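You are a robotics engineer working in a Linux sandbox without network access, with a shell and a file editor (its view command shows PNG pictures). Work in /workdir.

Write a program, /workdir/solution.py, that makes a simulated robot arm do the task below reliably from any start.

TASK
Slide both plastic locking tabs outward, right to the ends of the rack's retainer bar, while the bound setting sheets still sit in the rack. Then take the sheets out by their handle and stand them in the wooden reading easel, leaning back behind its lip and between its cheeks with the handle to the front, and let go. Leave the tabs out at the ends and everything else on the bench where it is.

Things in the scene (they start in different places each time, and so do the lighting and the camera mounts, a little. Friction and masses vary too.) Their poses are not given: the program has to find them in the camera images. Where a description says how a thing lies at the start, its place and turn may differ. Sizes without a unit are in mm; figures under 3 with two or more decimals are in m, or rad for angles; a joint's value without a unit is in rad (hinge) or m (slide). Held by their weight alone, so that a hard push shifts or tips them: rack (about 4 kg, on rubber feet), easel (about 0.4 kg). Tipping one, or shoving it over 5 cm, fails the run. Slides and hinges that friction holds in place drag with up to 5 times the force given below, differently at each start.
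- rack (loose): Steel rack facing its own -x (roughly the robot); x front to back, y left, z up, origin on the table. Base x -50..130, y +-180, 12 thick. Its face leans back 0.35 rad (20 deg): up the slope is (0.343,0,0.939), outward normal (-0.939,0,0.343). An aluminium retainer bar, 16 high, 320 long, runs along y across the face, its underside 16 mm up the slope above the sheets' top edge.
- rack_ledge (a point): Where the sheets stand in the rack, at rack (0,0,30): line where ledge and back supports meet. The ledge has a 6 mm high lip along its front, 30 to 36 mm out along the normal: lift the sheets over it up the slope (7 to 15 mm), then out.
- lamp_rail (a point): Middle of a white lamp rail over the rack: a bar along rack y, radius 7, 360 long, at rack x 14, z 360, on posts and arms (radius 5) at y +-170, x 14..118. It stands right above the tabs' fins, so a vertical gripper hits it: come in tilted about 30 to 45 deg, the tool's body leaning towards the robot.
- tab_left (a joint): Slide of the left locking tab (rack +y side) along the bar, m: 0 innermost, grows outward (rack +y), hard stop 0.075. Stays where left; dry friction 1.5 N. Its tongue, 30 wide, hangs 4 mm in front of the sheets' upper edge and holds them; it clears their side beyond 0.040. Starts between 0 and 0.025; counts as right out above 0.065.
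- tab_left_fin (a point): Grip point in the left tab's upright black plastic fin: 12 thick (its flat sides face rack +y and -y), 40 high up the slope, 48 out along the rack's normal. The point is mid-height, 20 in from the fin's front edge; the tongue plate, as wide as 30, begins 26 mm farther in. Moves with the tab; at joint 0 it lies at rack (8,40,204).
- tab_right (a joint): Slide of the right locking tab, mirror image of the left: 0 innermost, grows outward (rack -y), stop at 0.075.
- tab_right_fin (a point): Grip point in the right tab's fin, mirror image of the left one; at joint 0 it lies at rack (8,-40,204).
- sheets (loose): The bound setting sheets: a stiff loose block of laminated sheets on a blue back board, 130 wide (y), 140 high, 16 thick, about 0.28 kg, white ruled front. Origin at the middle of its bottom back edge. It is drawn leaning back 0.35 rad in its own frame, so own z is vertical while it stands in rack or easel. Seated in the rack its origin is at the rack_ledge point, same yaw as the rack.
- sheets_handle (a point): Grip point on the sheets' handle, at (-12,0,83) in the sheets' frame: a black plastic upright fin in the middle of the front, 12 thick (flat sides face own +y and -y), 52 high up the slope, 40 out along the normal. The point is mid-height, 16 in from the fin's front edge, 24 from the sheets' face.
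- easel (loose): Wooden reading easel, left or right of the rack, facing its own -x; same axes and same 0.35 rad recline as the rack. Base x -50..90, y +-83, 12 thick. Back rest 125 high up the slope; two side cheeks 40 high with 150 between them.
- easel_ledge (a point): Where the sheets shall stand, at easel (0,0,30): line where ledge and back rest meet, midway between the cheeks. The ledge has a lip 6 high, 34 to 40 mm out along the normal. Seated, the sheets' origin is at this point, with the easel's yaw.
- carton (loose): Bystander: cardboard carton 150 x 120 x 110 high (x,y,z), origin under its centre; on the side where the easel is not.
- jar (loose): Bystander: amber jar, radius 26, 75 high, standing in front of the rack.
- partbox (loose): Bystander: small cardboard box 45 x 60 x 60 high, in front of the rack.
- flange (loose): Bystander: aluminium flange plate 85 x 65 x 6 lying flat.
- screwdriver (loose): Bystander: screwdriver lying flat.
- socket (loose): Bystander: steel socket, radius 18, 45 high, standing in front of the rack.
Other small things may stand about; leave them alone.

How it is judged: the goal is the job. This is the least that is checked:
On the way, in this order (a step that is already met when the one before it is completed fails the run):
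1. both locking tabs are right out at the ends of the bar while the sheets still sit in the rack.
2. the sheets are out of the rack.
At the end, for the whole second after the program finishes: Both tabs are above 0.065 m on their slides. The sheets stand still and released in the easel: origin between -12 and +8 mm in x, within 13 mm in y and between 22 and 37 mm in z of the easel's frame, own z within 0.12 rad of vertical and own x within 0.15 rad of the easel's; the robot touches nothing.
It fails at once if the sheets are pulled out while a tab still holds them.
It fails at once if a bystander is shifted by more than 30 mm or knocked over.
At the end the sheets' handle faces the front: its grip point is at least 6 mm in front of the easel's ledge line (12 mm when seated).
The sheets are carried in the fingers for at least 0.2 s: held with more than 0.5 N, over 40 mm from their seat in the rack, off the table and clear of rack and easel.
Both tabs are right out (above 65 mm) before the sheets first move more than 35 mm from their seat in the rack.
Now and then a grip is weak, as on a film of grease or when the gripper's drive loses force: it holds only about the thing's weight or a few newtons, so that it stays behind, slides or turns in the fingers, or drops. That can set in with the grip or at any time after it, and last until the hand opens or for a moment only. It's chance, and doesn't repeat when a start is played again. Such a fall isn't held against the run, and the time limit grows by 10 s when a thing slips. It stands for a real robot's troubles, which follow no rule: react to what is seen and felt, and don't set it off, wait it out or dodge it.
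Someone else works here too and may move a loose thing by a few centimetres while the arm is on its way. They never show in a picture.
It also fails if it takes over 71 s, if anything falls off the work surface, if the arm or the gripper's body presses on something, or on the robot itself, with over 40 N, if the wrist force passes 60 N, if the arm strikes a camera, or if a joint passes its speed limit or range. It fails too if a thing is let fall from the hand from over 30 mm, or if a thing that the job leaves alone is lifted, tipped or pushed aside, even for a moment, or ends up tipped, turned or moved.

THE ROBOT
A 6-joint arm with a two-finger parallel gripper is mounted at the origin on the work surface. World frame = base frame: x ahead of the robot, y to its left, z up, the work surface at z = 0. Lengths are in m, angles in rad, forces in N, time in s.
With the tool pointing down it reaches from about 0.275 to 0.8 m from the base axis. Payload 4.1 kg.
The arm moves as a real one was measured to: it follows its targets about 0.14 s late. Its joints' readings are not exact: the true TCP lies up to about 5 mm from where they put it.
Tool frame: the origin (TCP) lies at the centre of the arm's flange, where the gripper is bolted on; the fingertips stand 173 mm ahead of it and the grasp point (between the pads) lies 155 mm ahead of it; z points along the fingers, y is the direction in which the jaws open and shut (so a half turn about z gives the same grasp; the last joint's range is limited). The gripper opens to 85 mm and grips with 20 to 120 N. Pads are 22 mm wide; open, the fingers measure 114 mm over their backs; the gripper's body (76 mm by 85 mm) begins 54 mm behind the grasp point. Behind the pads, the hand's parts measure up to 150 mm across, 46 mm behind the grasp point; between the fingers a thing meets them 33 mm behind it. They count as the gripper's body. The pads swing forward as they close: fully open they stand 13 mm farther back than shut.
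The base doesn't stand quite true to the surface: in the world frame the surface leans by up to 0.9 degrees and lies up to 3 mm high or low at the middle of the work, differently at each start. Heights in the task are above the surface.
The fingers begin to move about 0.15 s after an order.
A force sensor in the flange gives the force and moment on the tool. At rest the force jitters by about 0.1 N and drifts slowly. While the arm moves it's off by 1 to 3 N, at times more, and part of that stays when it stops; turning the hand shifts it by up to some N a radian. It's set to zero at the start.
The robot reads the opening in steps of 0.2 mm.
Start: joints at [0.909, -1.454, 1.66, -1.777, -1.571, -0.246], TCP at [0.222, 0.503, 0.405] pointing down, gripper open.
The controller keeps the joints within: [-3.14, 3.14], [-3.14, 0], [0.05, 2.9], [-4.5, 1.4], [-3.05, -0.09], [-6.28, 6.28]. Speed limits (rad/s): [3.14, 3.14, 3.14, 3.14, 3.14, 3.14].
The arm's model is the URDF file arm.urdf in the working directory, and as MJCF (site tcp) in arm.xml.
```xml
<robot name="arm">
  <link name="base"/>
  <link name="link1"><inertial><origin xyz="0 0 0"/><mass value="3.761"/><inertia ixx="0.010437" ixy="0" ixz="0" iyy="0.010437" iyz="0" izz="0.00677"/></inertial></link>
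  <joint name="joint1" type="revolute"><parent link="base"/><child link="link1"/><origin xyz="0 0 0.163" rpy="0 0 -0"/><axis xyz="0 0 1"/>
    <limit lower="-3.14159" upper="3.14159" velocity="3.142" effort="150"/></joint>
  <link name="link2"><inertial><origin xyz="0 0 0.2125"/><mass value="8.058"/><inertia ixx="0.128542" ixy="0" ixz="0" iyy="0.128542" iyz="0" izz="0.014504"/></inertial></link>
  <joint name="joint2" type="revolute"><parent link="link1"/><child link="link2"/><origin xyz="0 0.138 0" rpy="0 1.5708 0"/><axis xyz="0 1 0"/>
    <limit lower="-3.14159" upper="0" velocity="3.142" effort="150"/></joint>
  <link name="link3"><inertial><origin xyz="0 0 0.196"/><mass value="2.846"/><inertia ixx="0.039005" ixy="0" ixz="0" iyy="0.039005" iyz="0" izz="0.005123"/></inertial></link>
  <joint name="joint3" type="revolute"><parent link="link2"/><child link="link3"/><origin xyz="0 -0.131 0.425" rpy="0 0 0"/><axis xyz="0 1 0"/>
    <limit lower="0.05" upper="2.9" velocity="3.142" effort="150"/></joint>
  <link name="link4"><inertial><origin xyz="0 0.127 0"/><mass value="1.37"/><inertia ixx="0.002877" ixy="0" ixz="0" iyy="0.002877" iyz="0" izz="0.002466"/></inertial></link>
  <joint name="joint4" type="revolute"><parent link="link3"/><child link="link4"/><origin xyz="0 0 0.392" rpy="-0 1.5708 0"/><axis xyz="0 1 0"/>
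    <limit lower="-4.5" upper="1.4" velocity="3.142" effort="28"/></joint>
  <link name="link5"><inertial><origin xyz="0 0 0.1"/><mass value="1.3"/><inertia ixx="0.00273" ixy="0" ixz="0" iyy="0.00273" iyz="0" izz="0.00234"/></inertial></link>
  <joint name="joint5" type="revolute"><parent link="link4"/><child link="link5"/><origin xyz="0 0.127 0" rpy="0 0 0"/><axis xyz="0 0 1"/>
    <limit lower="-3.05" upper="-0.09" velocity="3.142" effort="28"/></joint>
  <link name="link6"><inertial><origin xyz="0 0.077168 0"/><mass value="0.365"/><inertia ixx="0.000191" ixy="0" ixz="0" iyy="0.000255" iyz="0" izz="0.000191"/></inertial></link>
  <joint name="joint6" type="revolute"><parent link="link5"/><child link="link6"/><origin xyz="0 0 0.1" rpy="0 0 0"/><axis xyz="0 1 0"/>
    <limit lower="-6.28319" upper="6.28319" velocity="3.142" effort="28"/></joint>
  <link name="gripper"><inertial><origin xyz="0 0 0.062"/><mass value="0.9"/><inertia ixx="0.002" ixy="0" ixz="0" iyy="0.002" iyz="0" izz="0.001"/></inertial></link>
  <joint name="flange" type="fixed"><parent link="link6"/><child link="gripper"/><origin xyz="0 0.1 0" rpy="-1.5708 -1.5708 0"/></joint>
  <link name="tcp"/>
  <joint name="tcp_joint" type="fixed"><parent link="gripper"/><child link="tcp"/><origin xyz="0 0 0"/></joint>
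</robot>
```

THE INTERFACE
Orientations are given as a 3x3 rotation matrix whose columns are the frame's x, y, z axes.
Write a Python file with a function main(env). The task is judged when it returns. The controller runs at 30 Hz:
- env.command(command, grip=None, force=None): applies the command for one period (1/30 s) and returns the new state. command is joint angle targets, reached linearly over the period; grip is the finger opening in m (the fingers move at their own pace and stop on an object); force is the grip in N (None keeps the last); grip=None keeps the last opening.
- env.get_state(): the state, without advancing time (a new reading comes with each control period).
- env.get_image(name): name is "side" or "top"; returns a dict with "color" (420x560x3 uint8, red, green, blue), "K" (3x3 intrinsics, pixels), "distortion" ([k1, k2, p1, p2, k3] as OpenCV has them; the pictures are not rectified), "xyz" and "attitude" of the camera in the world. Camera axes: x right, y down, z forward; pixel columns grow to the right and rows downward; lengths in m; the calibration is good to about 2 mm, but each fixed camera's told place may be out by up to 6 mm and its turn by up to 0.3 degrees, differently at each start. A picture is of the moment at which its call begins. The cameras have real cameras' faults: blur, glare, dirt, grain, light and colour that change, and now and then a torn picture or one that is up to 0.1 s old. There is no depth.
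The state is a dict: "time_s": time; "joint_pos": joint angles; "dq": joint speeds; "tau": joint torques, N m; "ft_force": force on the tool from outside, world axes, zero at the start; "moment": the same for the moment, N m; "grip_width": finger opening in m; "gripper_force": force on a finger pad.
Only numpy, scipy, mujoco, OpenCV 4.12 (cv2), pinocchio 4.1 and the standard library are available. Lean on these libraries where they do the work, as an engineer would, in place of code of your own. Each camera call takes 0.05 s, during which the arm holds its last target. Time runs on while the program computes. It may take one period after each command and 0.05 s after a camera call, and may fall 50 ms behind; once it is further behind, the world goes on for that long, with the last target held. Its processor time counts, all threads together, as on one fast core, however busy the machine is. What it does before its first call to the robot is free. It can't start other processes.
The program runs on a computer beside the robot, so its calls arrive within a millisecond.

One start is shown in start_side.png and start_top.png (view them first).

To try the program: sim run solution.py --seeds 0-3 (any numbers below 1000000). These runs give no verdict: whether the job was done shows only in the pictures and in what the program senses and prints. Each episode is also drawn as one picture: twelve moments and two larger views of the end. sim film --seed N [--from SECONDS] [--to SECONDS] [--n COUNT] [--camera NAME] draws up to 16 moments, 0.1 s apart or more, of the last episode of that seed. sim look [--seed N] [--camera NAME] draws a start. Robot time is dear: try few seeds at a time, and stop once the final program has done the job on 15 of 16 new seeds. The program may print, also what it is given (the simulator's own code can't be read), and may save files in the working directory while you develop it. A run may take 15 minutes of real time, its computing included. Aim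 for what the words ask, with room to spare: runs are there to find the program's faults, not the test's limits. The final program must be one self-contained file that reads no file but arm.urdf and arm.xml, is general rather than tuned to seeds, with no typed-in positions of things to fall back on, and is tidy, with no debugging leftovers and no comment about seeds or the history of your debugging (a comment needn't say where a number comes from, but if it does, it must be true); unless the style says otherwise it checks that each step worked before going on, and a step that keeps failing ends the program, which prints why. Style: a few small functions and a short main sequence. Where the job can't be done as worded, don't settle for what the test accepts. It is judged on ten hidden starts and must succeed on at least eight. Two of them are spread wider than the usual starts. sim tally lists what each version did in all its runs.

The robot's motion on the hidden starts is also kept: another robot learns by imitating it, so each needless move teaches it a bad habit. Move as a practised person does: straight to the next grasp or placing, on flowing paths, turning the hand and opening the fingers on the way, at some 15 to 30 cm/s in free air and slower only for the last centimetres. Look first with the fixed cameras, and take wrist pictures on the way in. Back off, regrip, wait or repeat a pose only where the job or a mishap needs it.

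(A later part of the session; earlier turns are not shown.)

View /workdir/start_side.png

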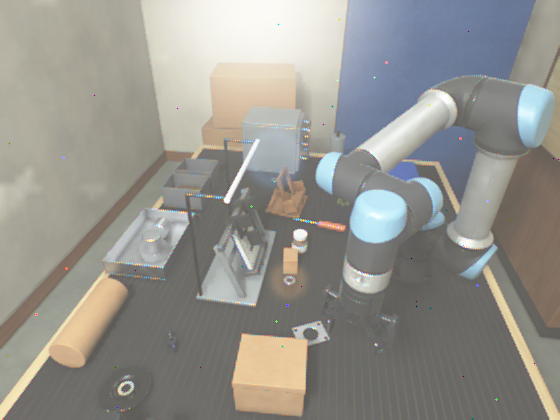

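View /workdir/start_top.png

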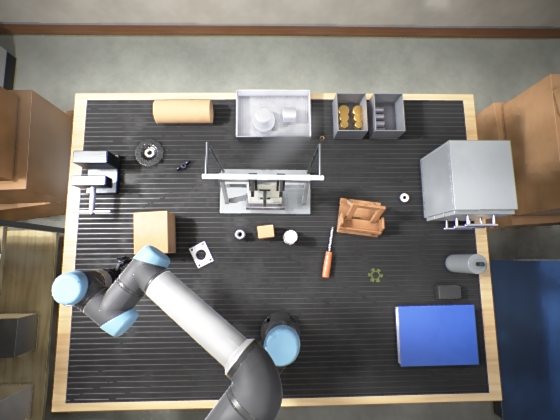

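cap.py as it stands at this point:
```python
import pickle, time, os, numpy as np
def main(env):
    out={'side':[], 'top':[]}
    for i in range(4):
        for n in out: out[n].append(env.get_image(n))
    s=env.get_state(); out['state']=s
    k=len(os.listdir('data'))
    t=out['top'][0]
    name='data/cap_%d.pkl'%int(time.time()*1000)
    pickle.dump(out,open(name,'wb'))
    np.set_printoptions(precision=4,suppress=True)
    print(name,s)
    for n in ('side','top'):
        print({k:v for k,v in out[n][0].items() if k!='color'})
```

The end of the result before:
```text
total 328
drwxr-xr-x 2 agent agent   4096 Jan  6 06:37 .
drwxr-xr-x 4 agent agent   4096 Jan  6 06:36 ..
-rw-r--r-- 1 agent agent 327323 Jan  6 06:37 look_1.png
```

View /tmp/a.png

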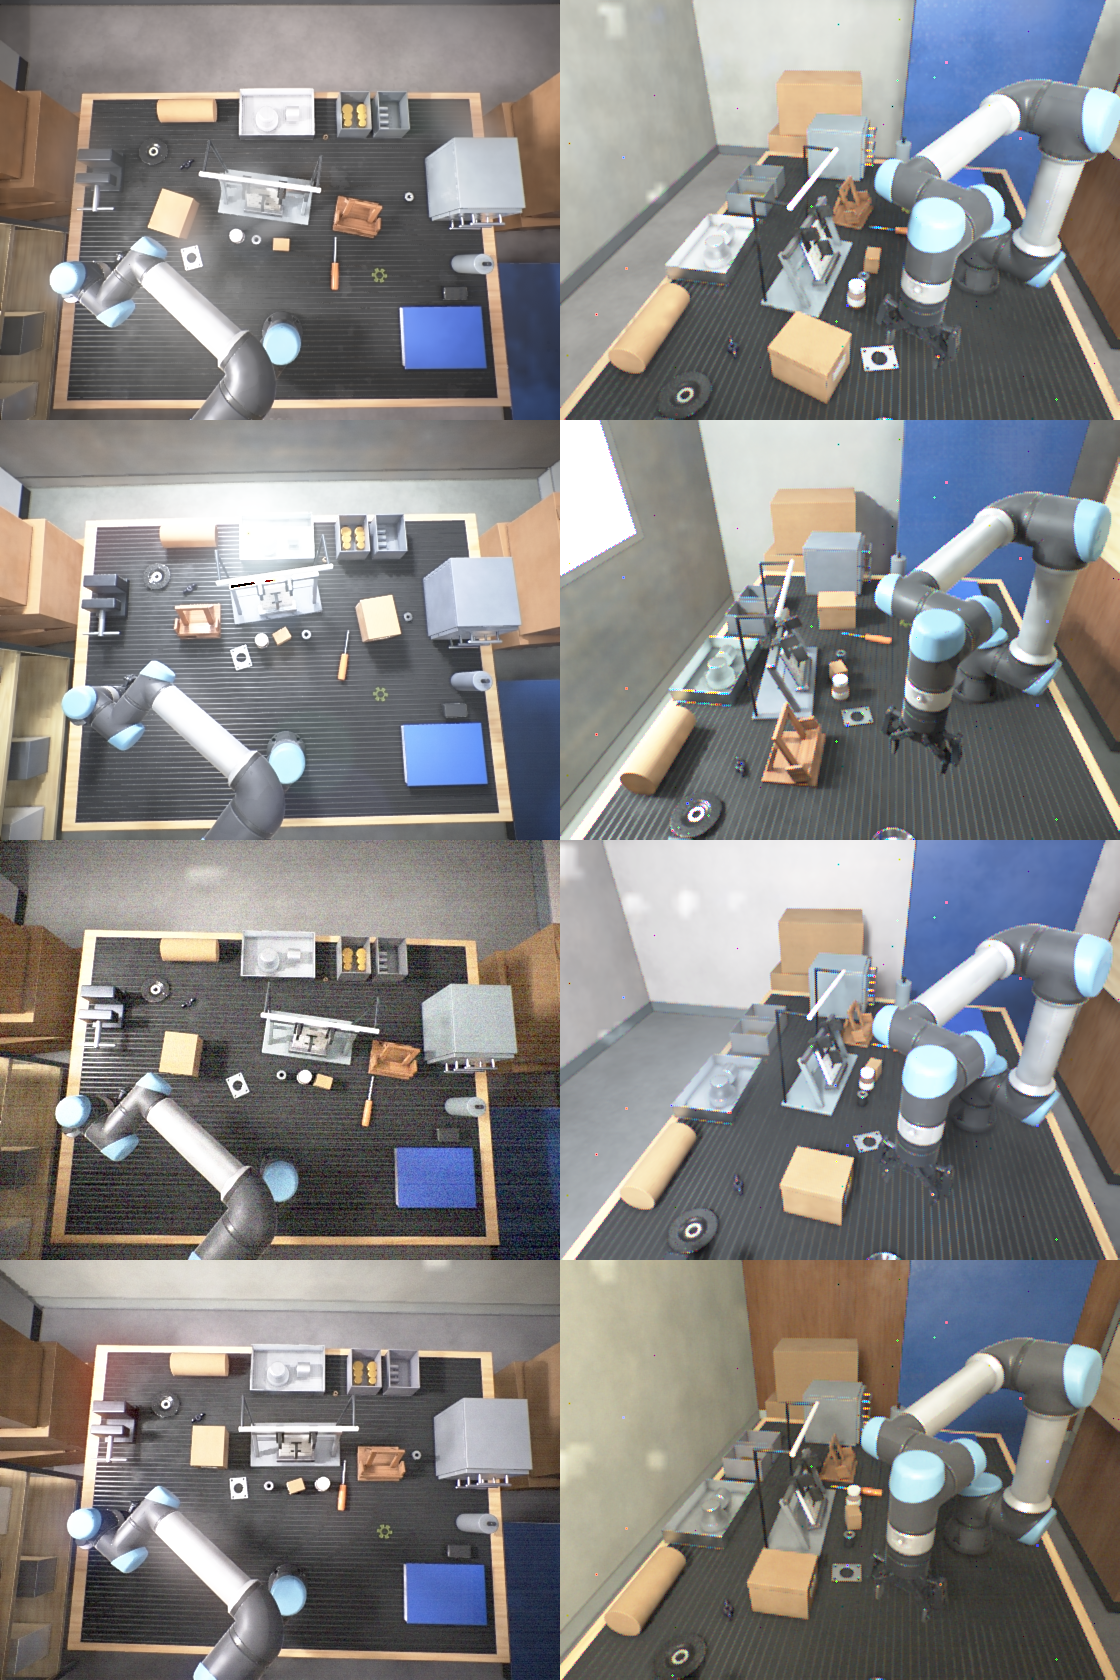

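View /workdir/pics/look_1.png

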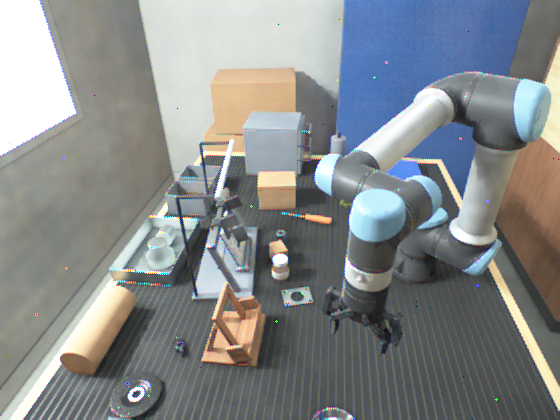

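```bash
cd /workdir; cat > cap.py <<'E'
import pickle, os, numpy as np
def main(env):
    out={'side':[], 'top':[]}
    for i in range(4):
        for n in out: out[n].append(env.get_image(n))
    name='data/cap_%s.pkl'%os.urandom(4).hex()
    pickle.dump(out,open(name,'wb'))
    print(name)
E
cat > ren.py <<'E'
import sys,re,os
pre=sys.argv[1]
for l in sys.stdin:
    print(l,end='')
    m=re.match(r'seed (\d+)',l)
    if m: s=m.group(1)
    m=re.search(r'data/cap_\w+\.pkl',l)
    if m: os.rename(m.group(0),f'data/{pre}{s}.pkl')
E
sim run cap.py --seeds 4-19 | python ren.py s | grep -c ran;  python -c "
import cv2,pickle,numpy as np
T=[];S=[]
for i in range(20):
    d=pickle.load(open(f'data/s{i}.pkl','rb'))
    T.append(cv2.resize(np.mean([x['color'] for x in d['top']],0).astype('u1')[110:290,110:460],None,fx=1.4,fy=1.4))
    S.append(np.mean([x['color'] for x in d['side']],0).astype('u1')[120:420,120:420])
cv2.imwrite('/tmp/a.png',np.vstack([np.hstack(T[i:i+4]) for i in range(0,20,4)])[:,:,::-1])
cv2.imwrite('/tmp/b.png',np.vstack([np.hstack(S[i:i+5]) for i in range(0,20,5)])[:,:,::-1])
"
```

View /tmp/a.png

View /tmp/b.png

```text
16
```

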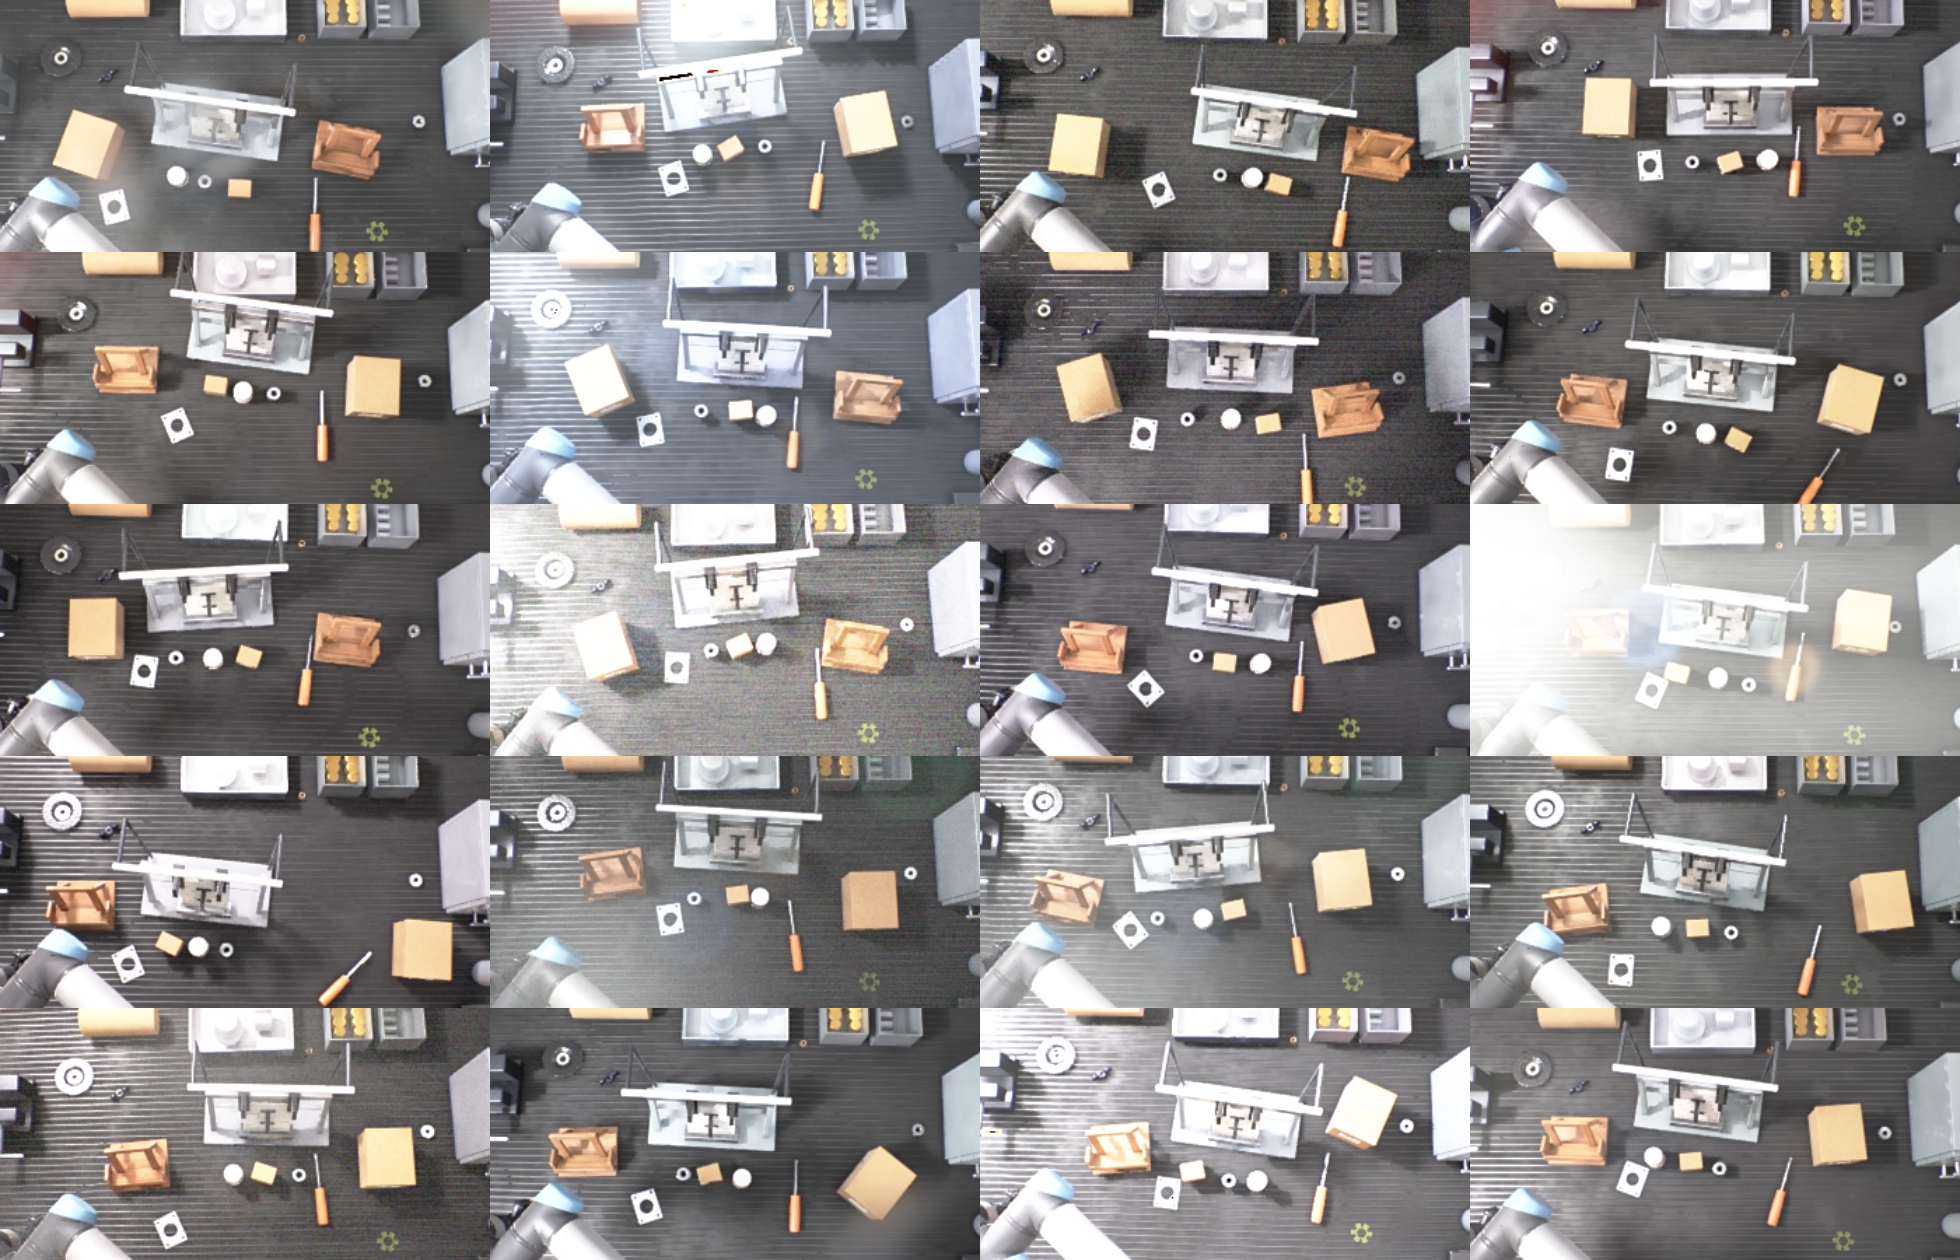

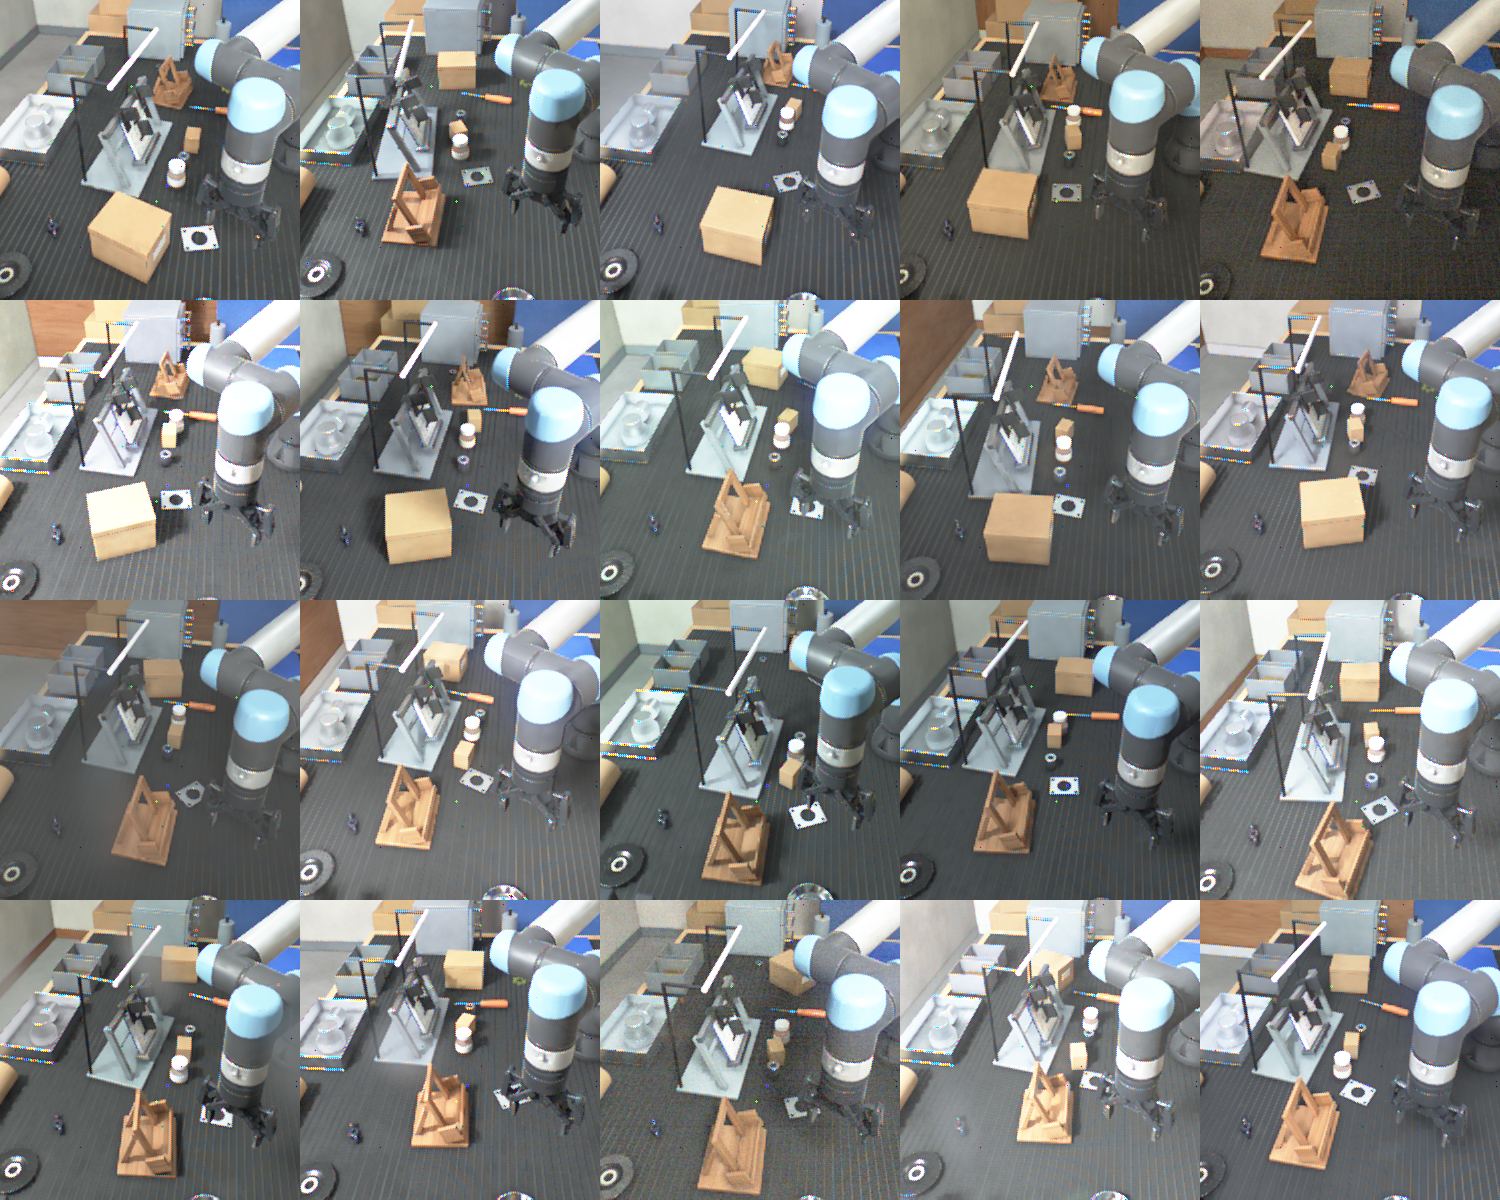

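```bash
cd /workdir; cat > zoom.py <<'E'
import cv2,pickle,numpy as np
def L(i,n): 
    d=pickle.load(open(f'data/s{i}.pkl','rb')); return np.mean([x['color'] for x in d[n]],0).astype('u1')
def Z(i,n,cx,cy,w,f): return cv2.resize(L(i,n)[cy-w:cy+w,cx-w:cx+w],None,fx=f,fy=f,interpolation=cv2.INTER_CUBIC)
a=np.vstack([np.hstack([Z(15,'side',255,355,50,6),Z(12,'side',255,360,50,6),Z(19,'side',225,340,50,6)]),
np.hstack([Z(15,'top',185,222,30,10),Z(8,'top',358,207,30,10),Z(17,'top',177,212,30,10)])])
cv2.imwrite('/tmp/a.png',a[:,:,::-1])
a=np.vstack([np.hstack([Z(15,'side',235,235,75,6),Z(7,'side',235,230,75,6)]),
np.hstack([Z(7,'top',282,190,75,6),Z(12,'top',252,200,75,6)])])
cv2.imwrite('/tmp/b.png',a[:,:,::-1])
E
python zoom.py
```

View /tmp/a.png

View /tmp/b.png

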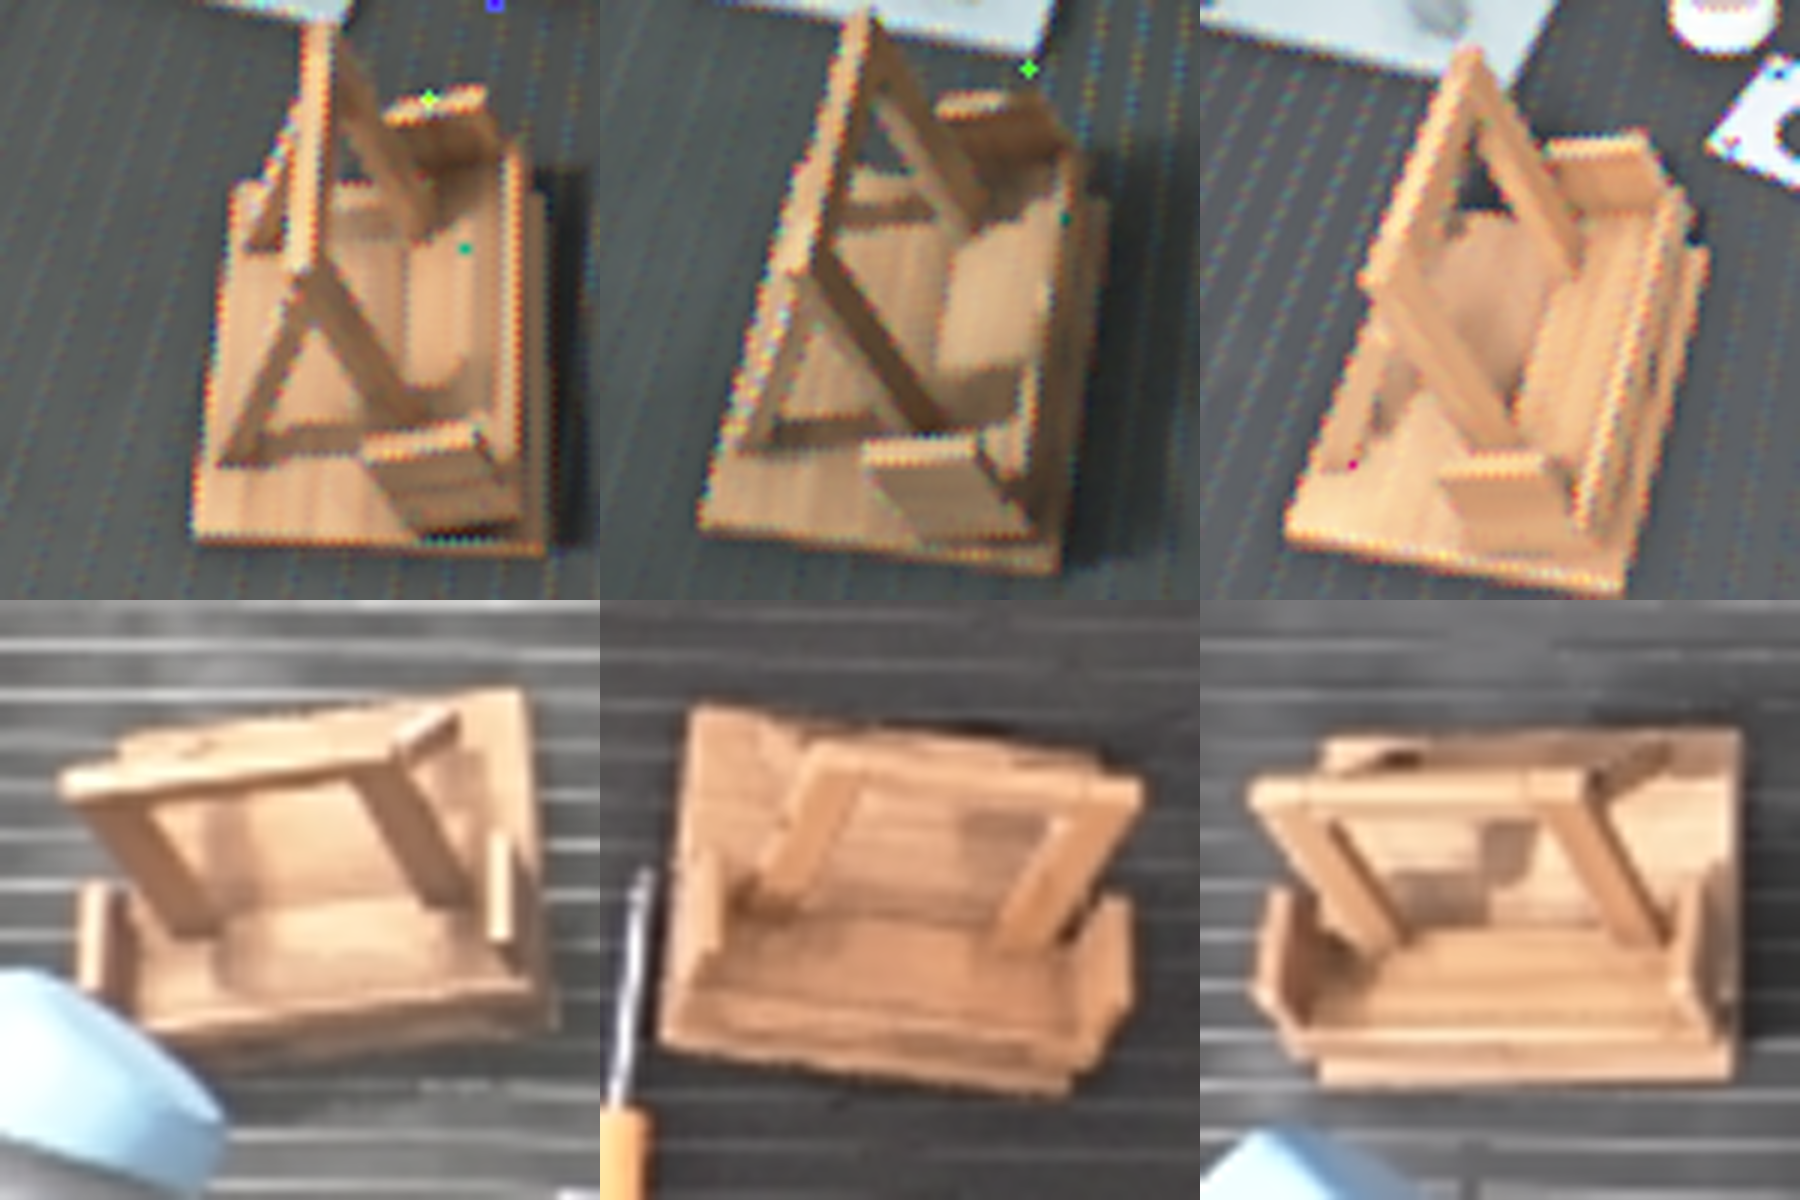

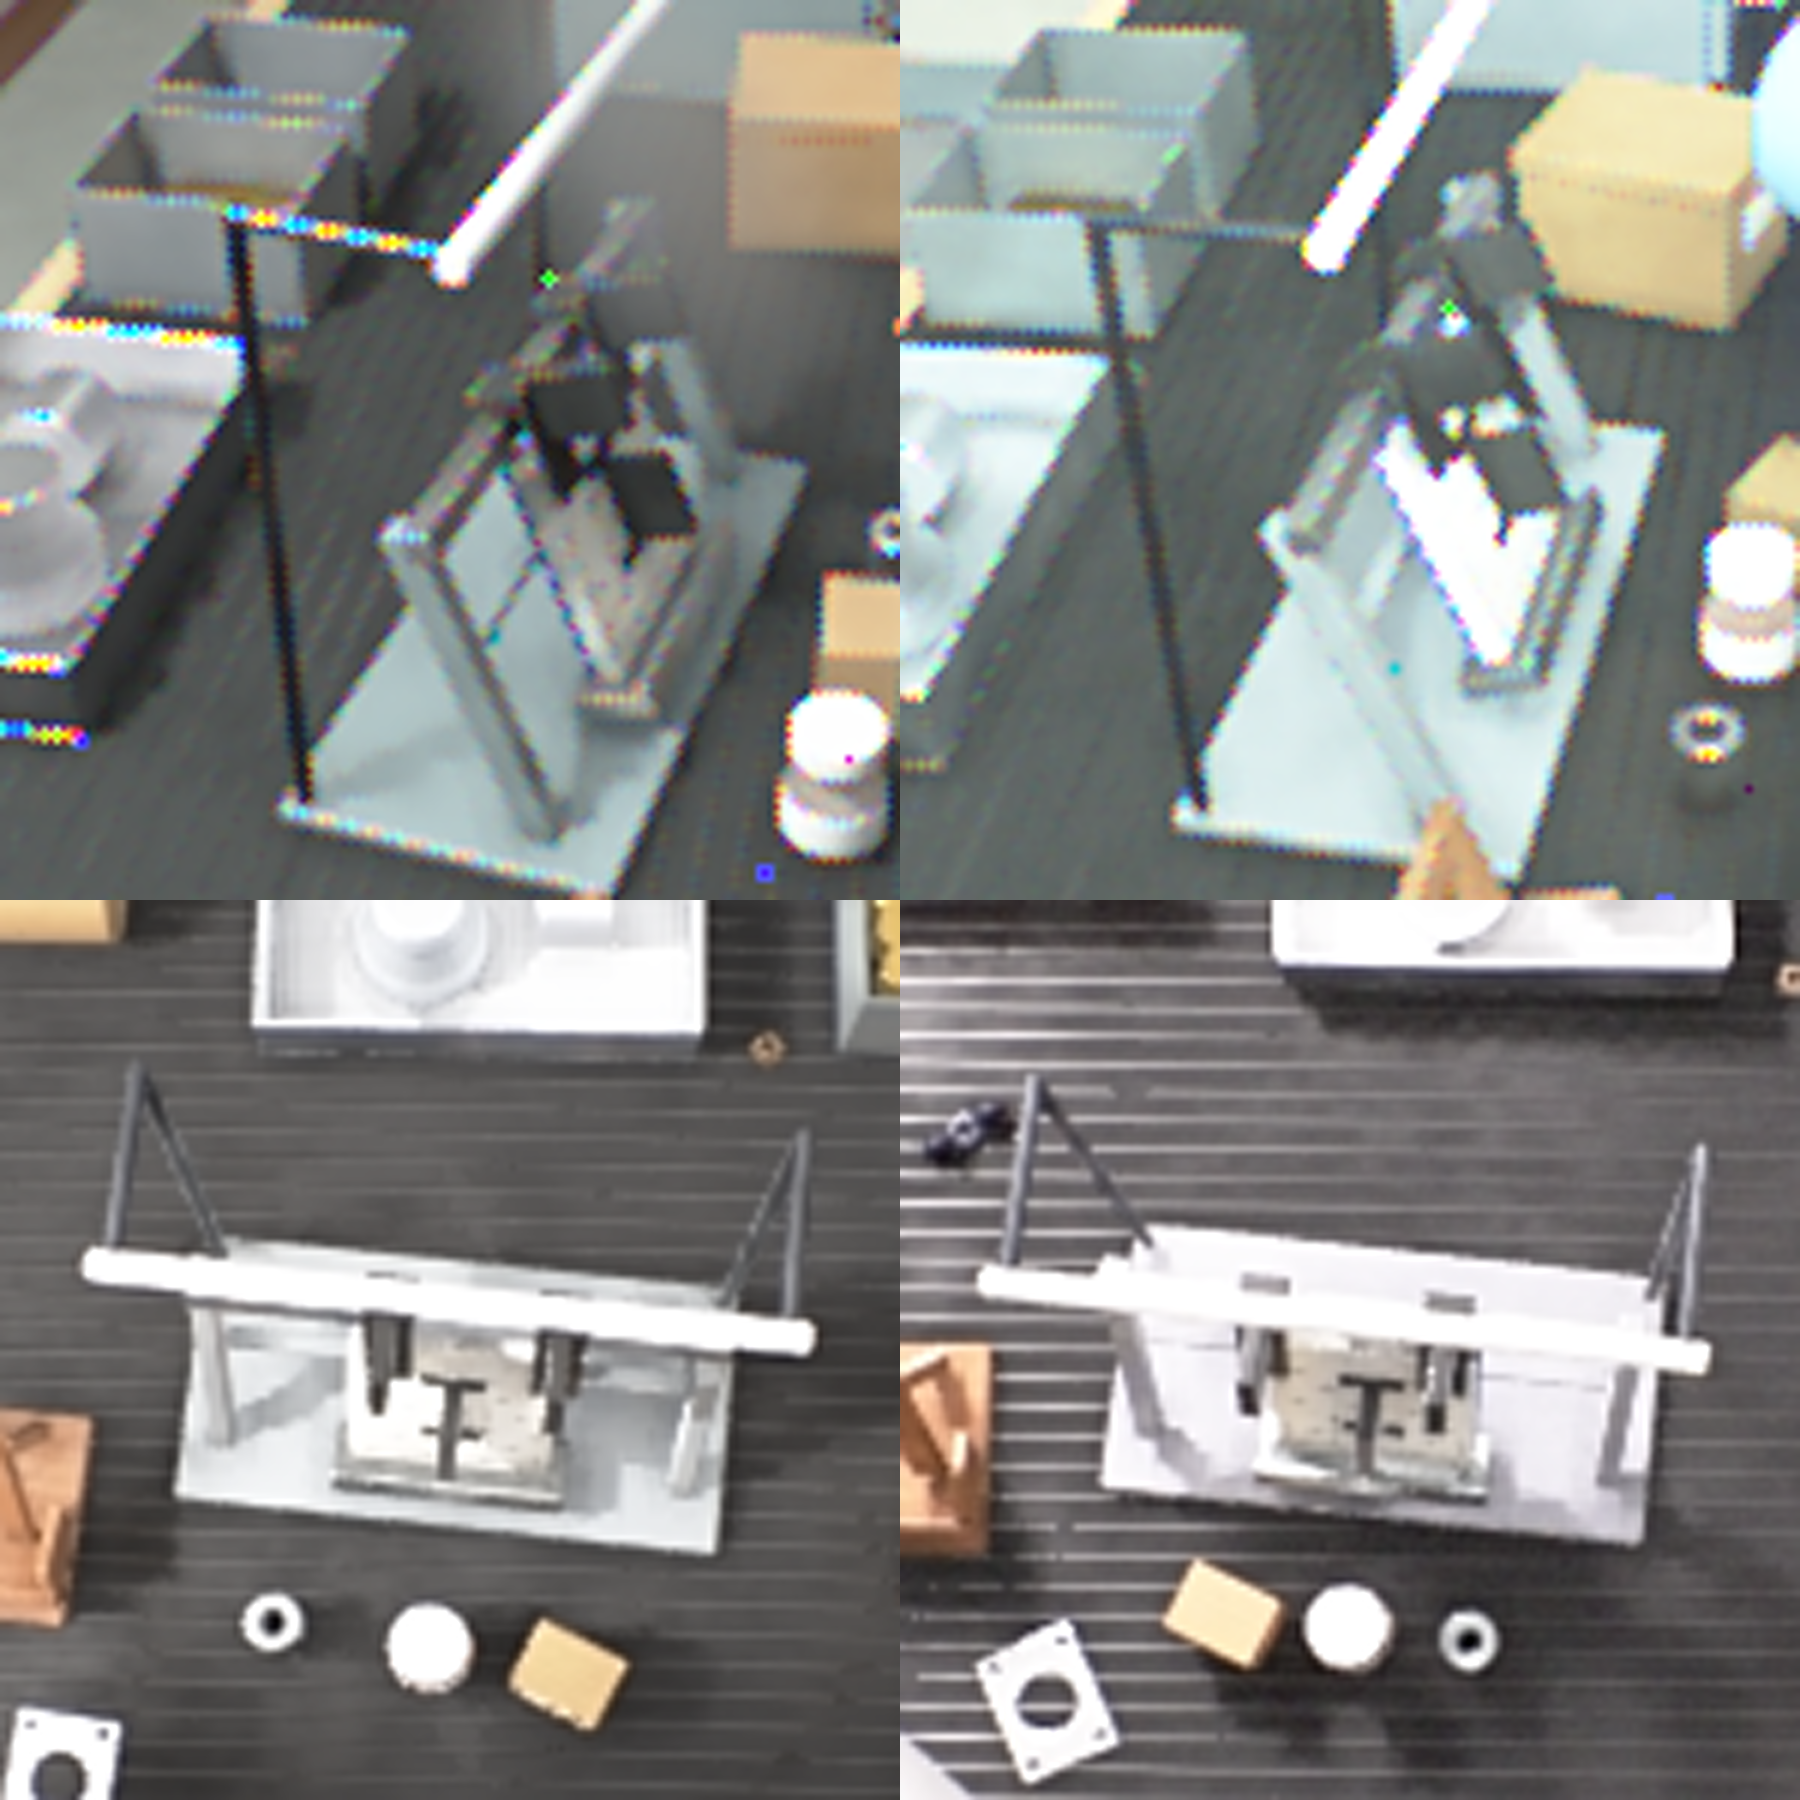

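```bash
cd /workdir; cat > vis.py <<'E'
import cv2, numpy as np
from scipy.ndimage import maximum_filter
from scipy.optimize import least_squares
from scipy.spatial.transform import Rotation
cv2.setNumThreads(1)
RECLINE=0.35
def frame(xyz=(0,0,0), rotvec=(0,0,0)):
    T=np.eye(4); T[:3,:3]=cv2.Rodrigues(np.array(rotvec,float))[0]; T[:3,3]=xyz; return T
def apply(T,p): return p@T[:3,:3].T+T[:3,3]
inv=np.linalg.inv
SLOPE=frame((0,0,0.030),(0,RECLINE,0))   # x into the face, z up the slope

class Shape:
    """boxes: (frame, x range, y range, z range, tone)"""
    def __init__(s, channel, boxes, step=0.008):
        s.channel=np.float32(channel)
        s.to_box=[]; s.half=[]; pts=[]; along=[]; fa=[]; fb=[]; tone=[]; own=[]
        for b,(T,x,y,z,t) in enumerate(boxes):
            lim=np.sort(np.array([x,y,z],float))/1000
            T=T@frame(lim.mean(1)); h=(lim[:,1]-lim[:,0])/2
            s.to_box.append(inv(T)); s.half.append(h)
            for k in range(3):
                i,j=(k+1)%3,(k+2)%3
                n=int(2*h[k]/step) if not hasattr(s,'counts') else s.counts[b,k]
                if n<1: continue
                for si in(-1,1):
                    for sj in(-1,1):
                        p=np.zeros((n,3)); p[:,k]=((np.arange(n)+.5)/n*2-1)*h[k]; p[:,i]=si*h[i]; p[:,j]=sj*h[j]
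                        pts.append(apply(T,p)); along+= [T[:3,k]]*n; fa+=[si*T[:3,i]]*n; fb+=[sj*T[:3,j]]*n; tone+=[t]*n; own+=[b]*n
        s.pts=np.vstack(pts); s.along=np.array(along); s.fa=np.array(fa); s.fb=np.array(fb); s.tone=np.array(tone); s.own=np.array(own)
        s.to_box=np.array(s.to_box); s.half=np.array(s.half)
    def crossings(s,eye,pts):
        o=(s.to_box[:,:3,:3]@eye+s.to_box[:,:3,3])[:,:,None]
        d=s.to_box[:,:3,:3]@(pts-eye).T+1e-12
        a=(-s.half[:,:,None]-o)/d; b=(s.half[:,:,None]-o)/d
        near=np.minimum(a,b).max(1); far=np.maximum(a,b).min(1)
        return np.where(near<far,near,np.inf).min(0)
    def outline(s,eye):
        ray=s.pts-eye
        fa=(s.fa*ray).sum(1)<0; fb=(s.fb*ray).sum(1)<0
        idx=np.flatnonzero((fa!=fb))
        out=np.cross(s.along[idx],ray[idx]); out/=np.linalg.norm(out,axis=1)[:,None]
        out*=np.sign((out*(s.fa+s.fb)[idx]).sum(1))[:,None]
        hit=s.crossings(eye,s.pts[idx]+0.0005*out)
        clear=np.isinf(hit)&np.isinf(s.crossings(eye,s.pts[idx]+0.006*out))
        return idx,out,hit,clear

I=np.eye(4)
def easel_boxes(g):
    B=[(I,(-50,90),(-83,83),(0,12),1),
       (SLOPE,(-40,g['lb']),(-g['lw'],g['lw']),(-g['lt'],0),1),
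       (SLOPE,(-40,-34),(-g['lw'],g['lw']),(0,6),1),
       (SLOPE,(0,g['t']),(-g['yo'],g['yo']),(g['tb'],125),1)]
    for s in(-1,1):
        B+=[(SLOPE,(g['cf'],g['cb']),(s*75,s*g['co']),(0,40),1),
            (SLOPE,(0,g['t']),(s*g['yi'],s*g['yo']),(0,125),1),
            (frame((g['sx']/1e3,0,.012),(0,-g['sa']/100,0)),(-g['sr'],g['sr']),(s*(g['sy']-g['sr']),s*(g['sy']+g['sr'])),(0,g['sl']),1)]
    return B
G0=dict(lb=8,lw=75,lt=8,t=10,yo=60,yi=37,tb=105,cf=-34,cb=5,co=83,sx=80,sa=30,sr=4,sy=50,sl=110)

class View:
    def __init__(s,shots):
        p=shots[0]; s.K=p['K']
        s.pose=np.eye(4); s.pose[:3,:3]=p['attitude']; s.pose[:3,3]=p['xyz']
        im=np.median([q['color'] for q in shots],0).astype('f4')
        s.image=cv2.undistort(im,s.K,p['distortion'])
    def project(s,p,pose=None):
        c=apply(inv(s.pose if pose is None else pose),p)@s.K.T
        return c[...,:2]/c[...,2:]
def draw(view,shape,pose,im,f,off,col):
    eye=apply(inv(pose),view.pose[:3,3]); ray=shape.pts-eye
    ok=(((shape.fa*ray).sum(1)<0)|((shape.fb*ray).sum(1)<0))&(shape.crossings(eye,shape.pts)>0.998)
    for u in view.project(apply(pose,shape.pts[ok])):
        cv2.circle(im,tuple(np.round((u-off+.5)*f-.5).astype(int)),1,col,-1)
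E
cat > t0.py <<'E'
from vis import *
import pickle
# rough manual easel poses to check the box model
def back(v,uv,z):
    d=v.pose[:3,:3]@np.linalg.solve(v.K,[*uv,1]); return v.pose[:3,3]+d*(z-v.pose[2,3])/d[2]
out=[]
for seed,cam,a,b in [(15,'side',(237,394),(295,395)),(19,'side',(189,376),(245,387)),(17,'top',(200.8,194.7),(199.7,229.5)),(8,'top',(336.8,187.3),(333.6,220.6))]:
    d=pickle.load(open(f'data/s{seed}.pkl','rb')); v=View(d[cam])
    A,B=back(v,a,.012),back(v,b,.012); print(A,B,np.linalg.norm(A-B))
    yaw=np.arctan2(*(A-B)[1::-1]); T=frame((0,0,0),(0,0,yaw)); sgn=-1 if seed==17 else 1
    T[:3,3]=(A+B)/2-T[:3,:3]@[.02,sgn*.083,.012]
    sh=Shape((1,0,-1),easel_boxes(G0),.002); c=np.round(v.project(apply(T,np.array([.02,0,.05])))).astype(int); w=50 if cam=='side' else 30; f=900//(2*w)
    raw=np.pad(v.image,((0,60),(0,0),(0,0)))
    im=cv2.resize(raw[c[1]-w:c[1]+w,c[0]-w:c[0]+w].astype('u1'),None,fx=f,fy=f,interpolation=cv2.INTER_CUBIC)
    draw(v,sh,T,im,f,c-w,(0,0,255)); out.append(im)
cv2.imwrite('/tmp/a.png',np.vstack([np.hstack(out[:2]),np.hstack(out[2:])])[:,:,::-1])
E
python t0.py
```

View /tmp/a.png

```text
[0.46026732 0.49719003 0.012     ] [0.3258193  0.47604835 0.012     ] 0.13610011015171908
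[0.57391274 0.45468726 0.012     ] [0.43312397 0.46199224 0.012     ] 0.1409781564605213
[0.5031505  0.35767969 0.012     ] [0.36353916 0.35540658 0.012     ] 0.1396298457520836
[ 0.56147652 -0.23123561  0.012     ] [ 0.42563036 -0.21862374  0.012     ] 0.13643034392583575
```

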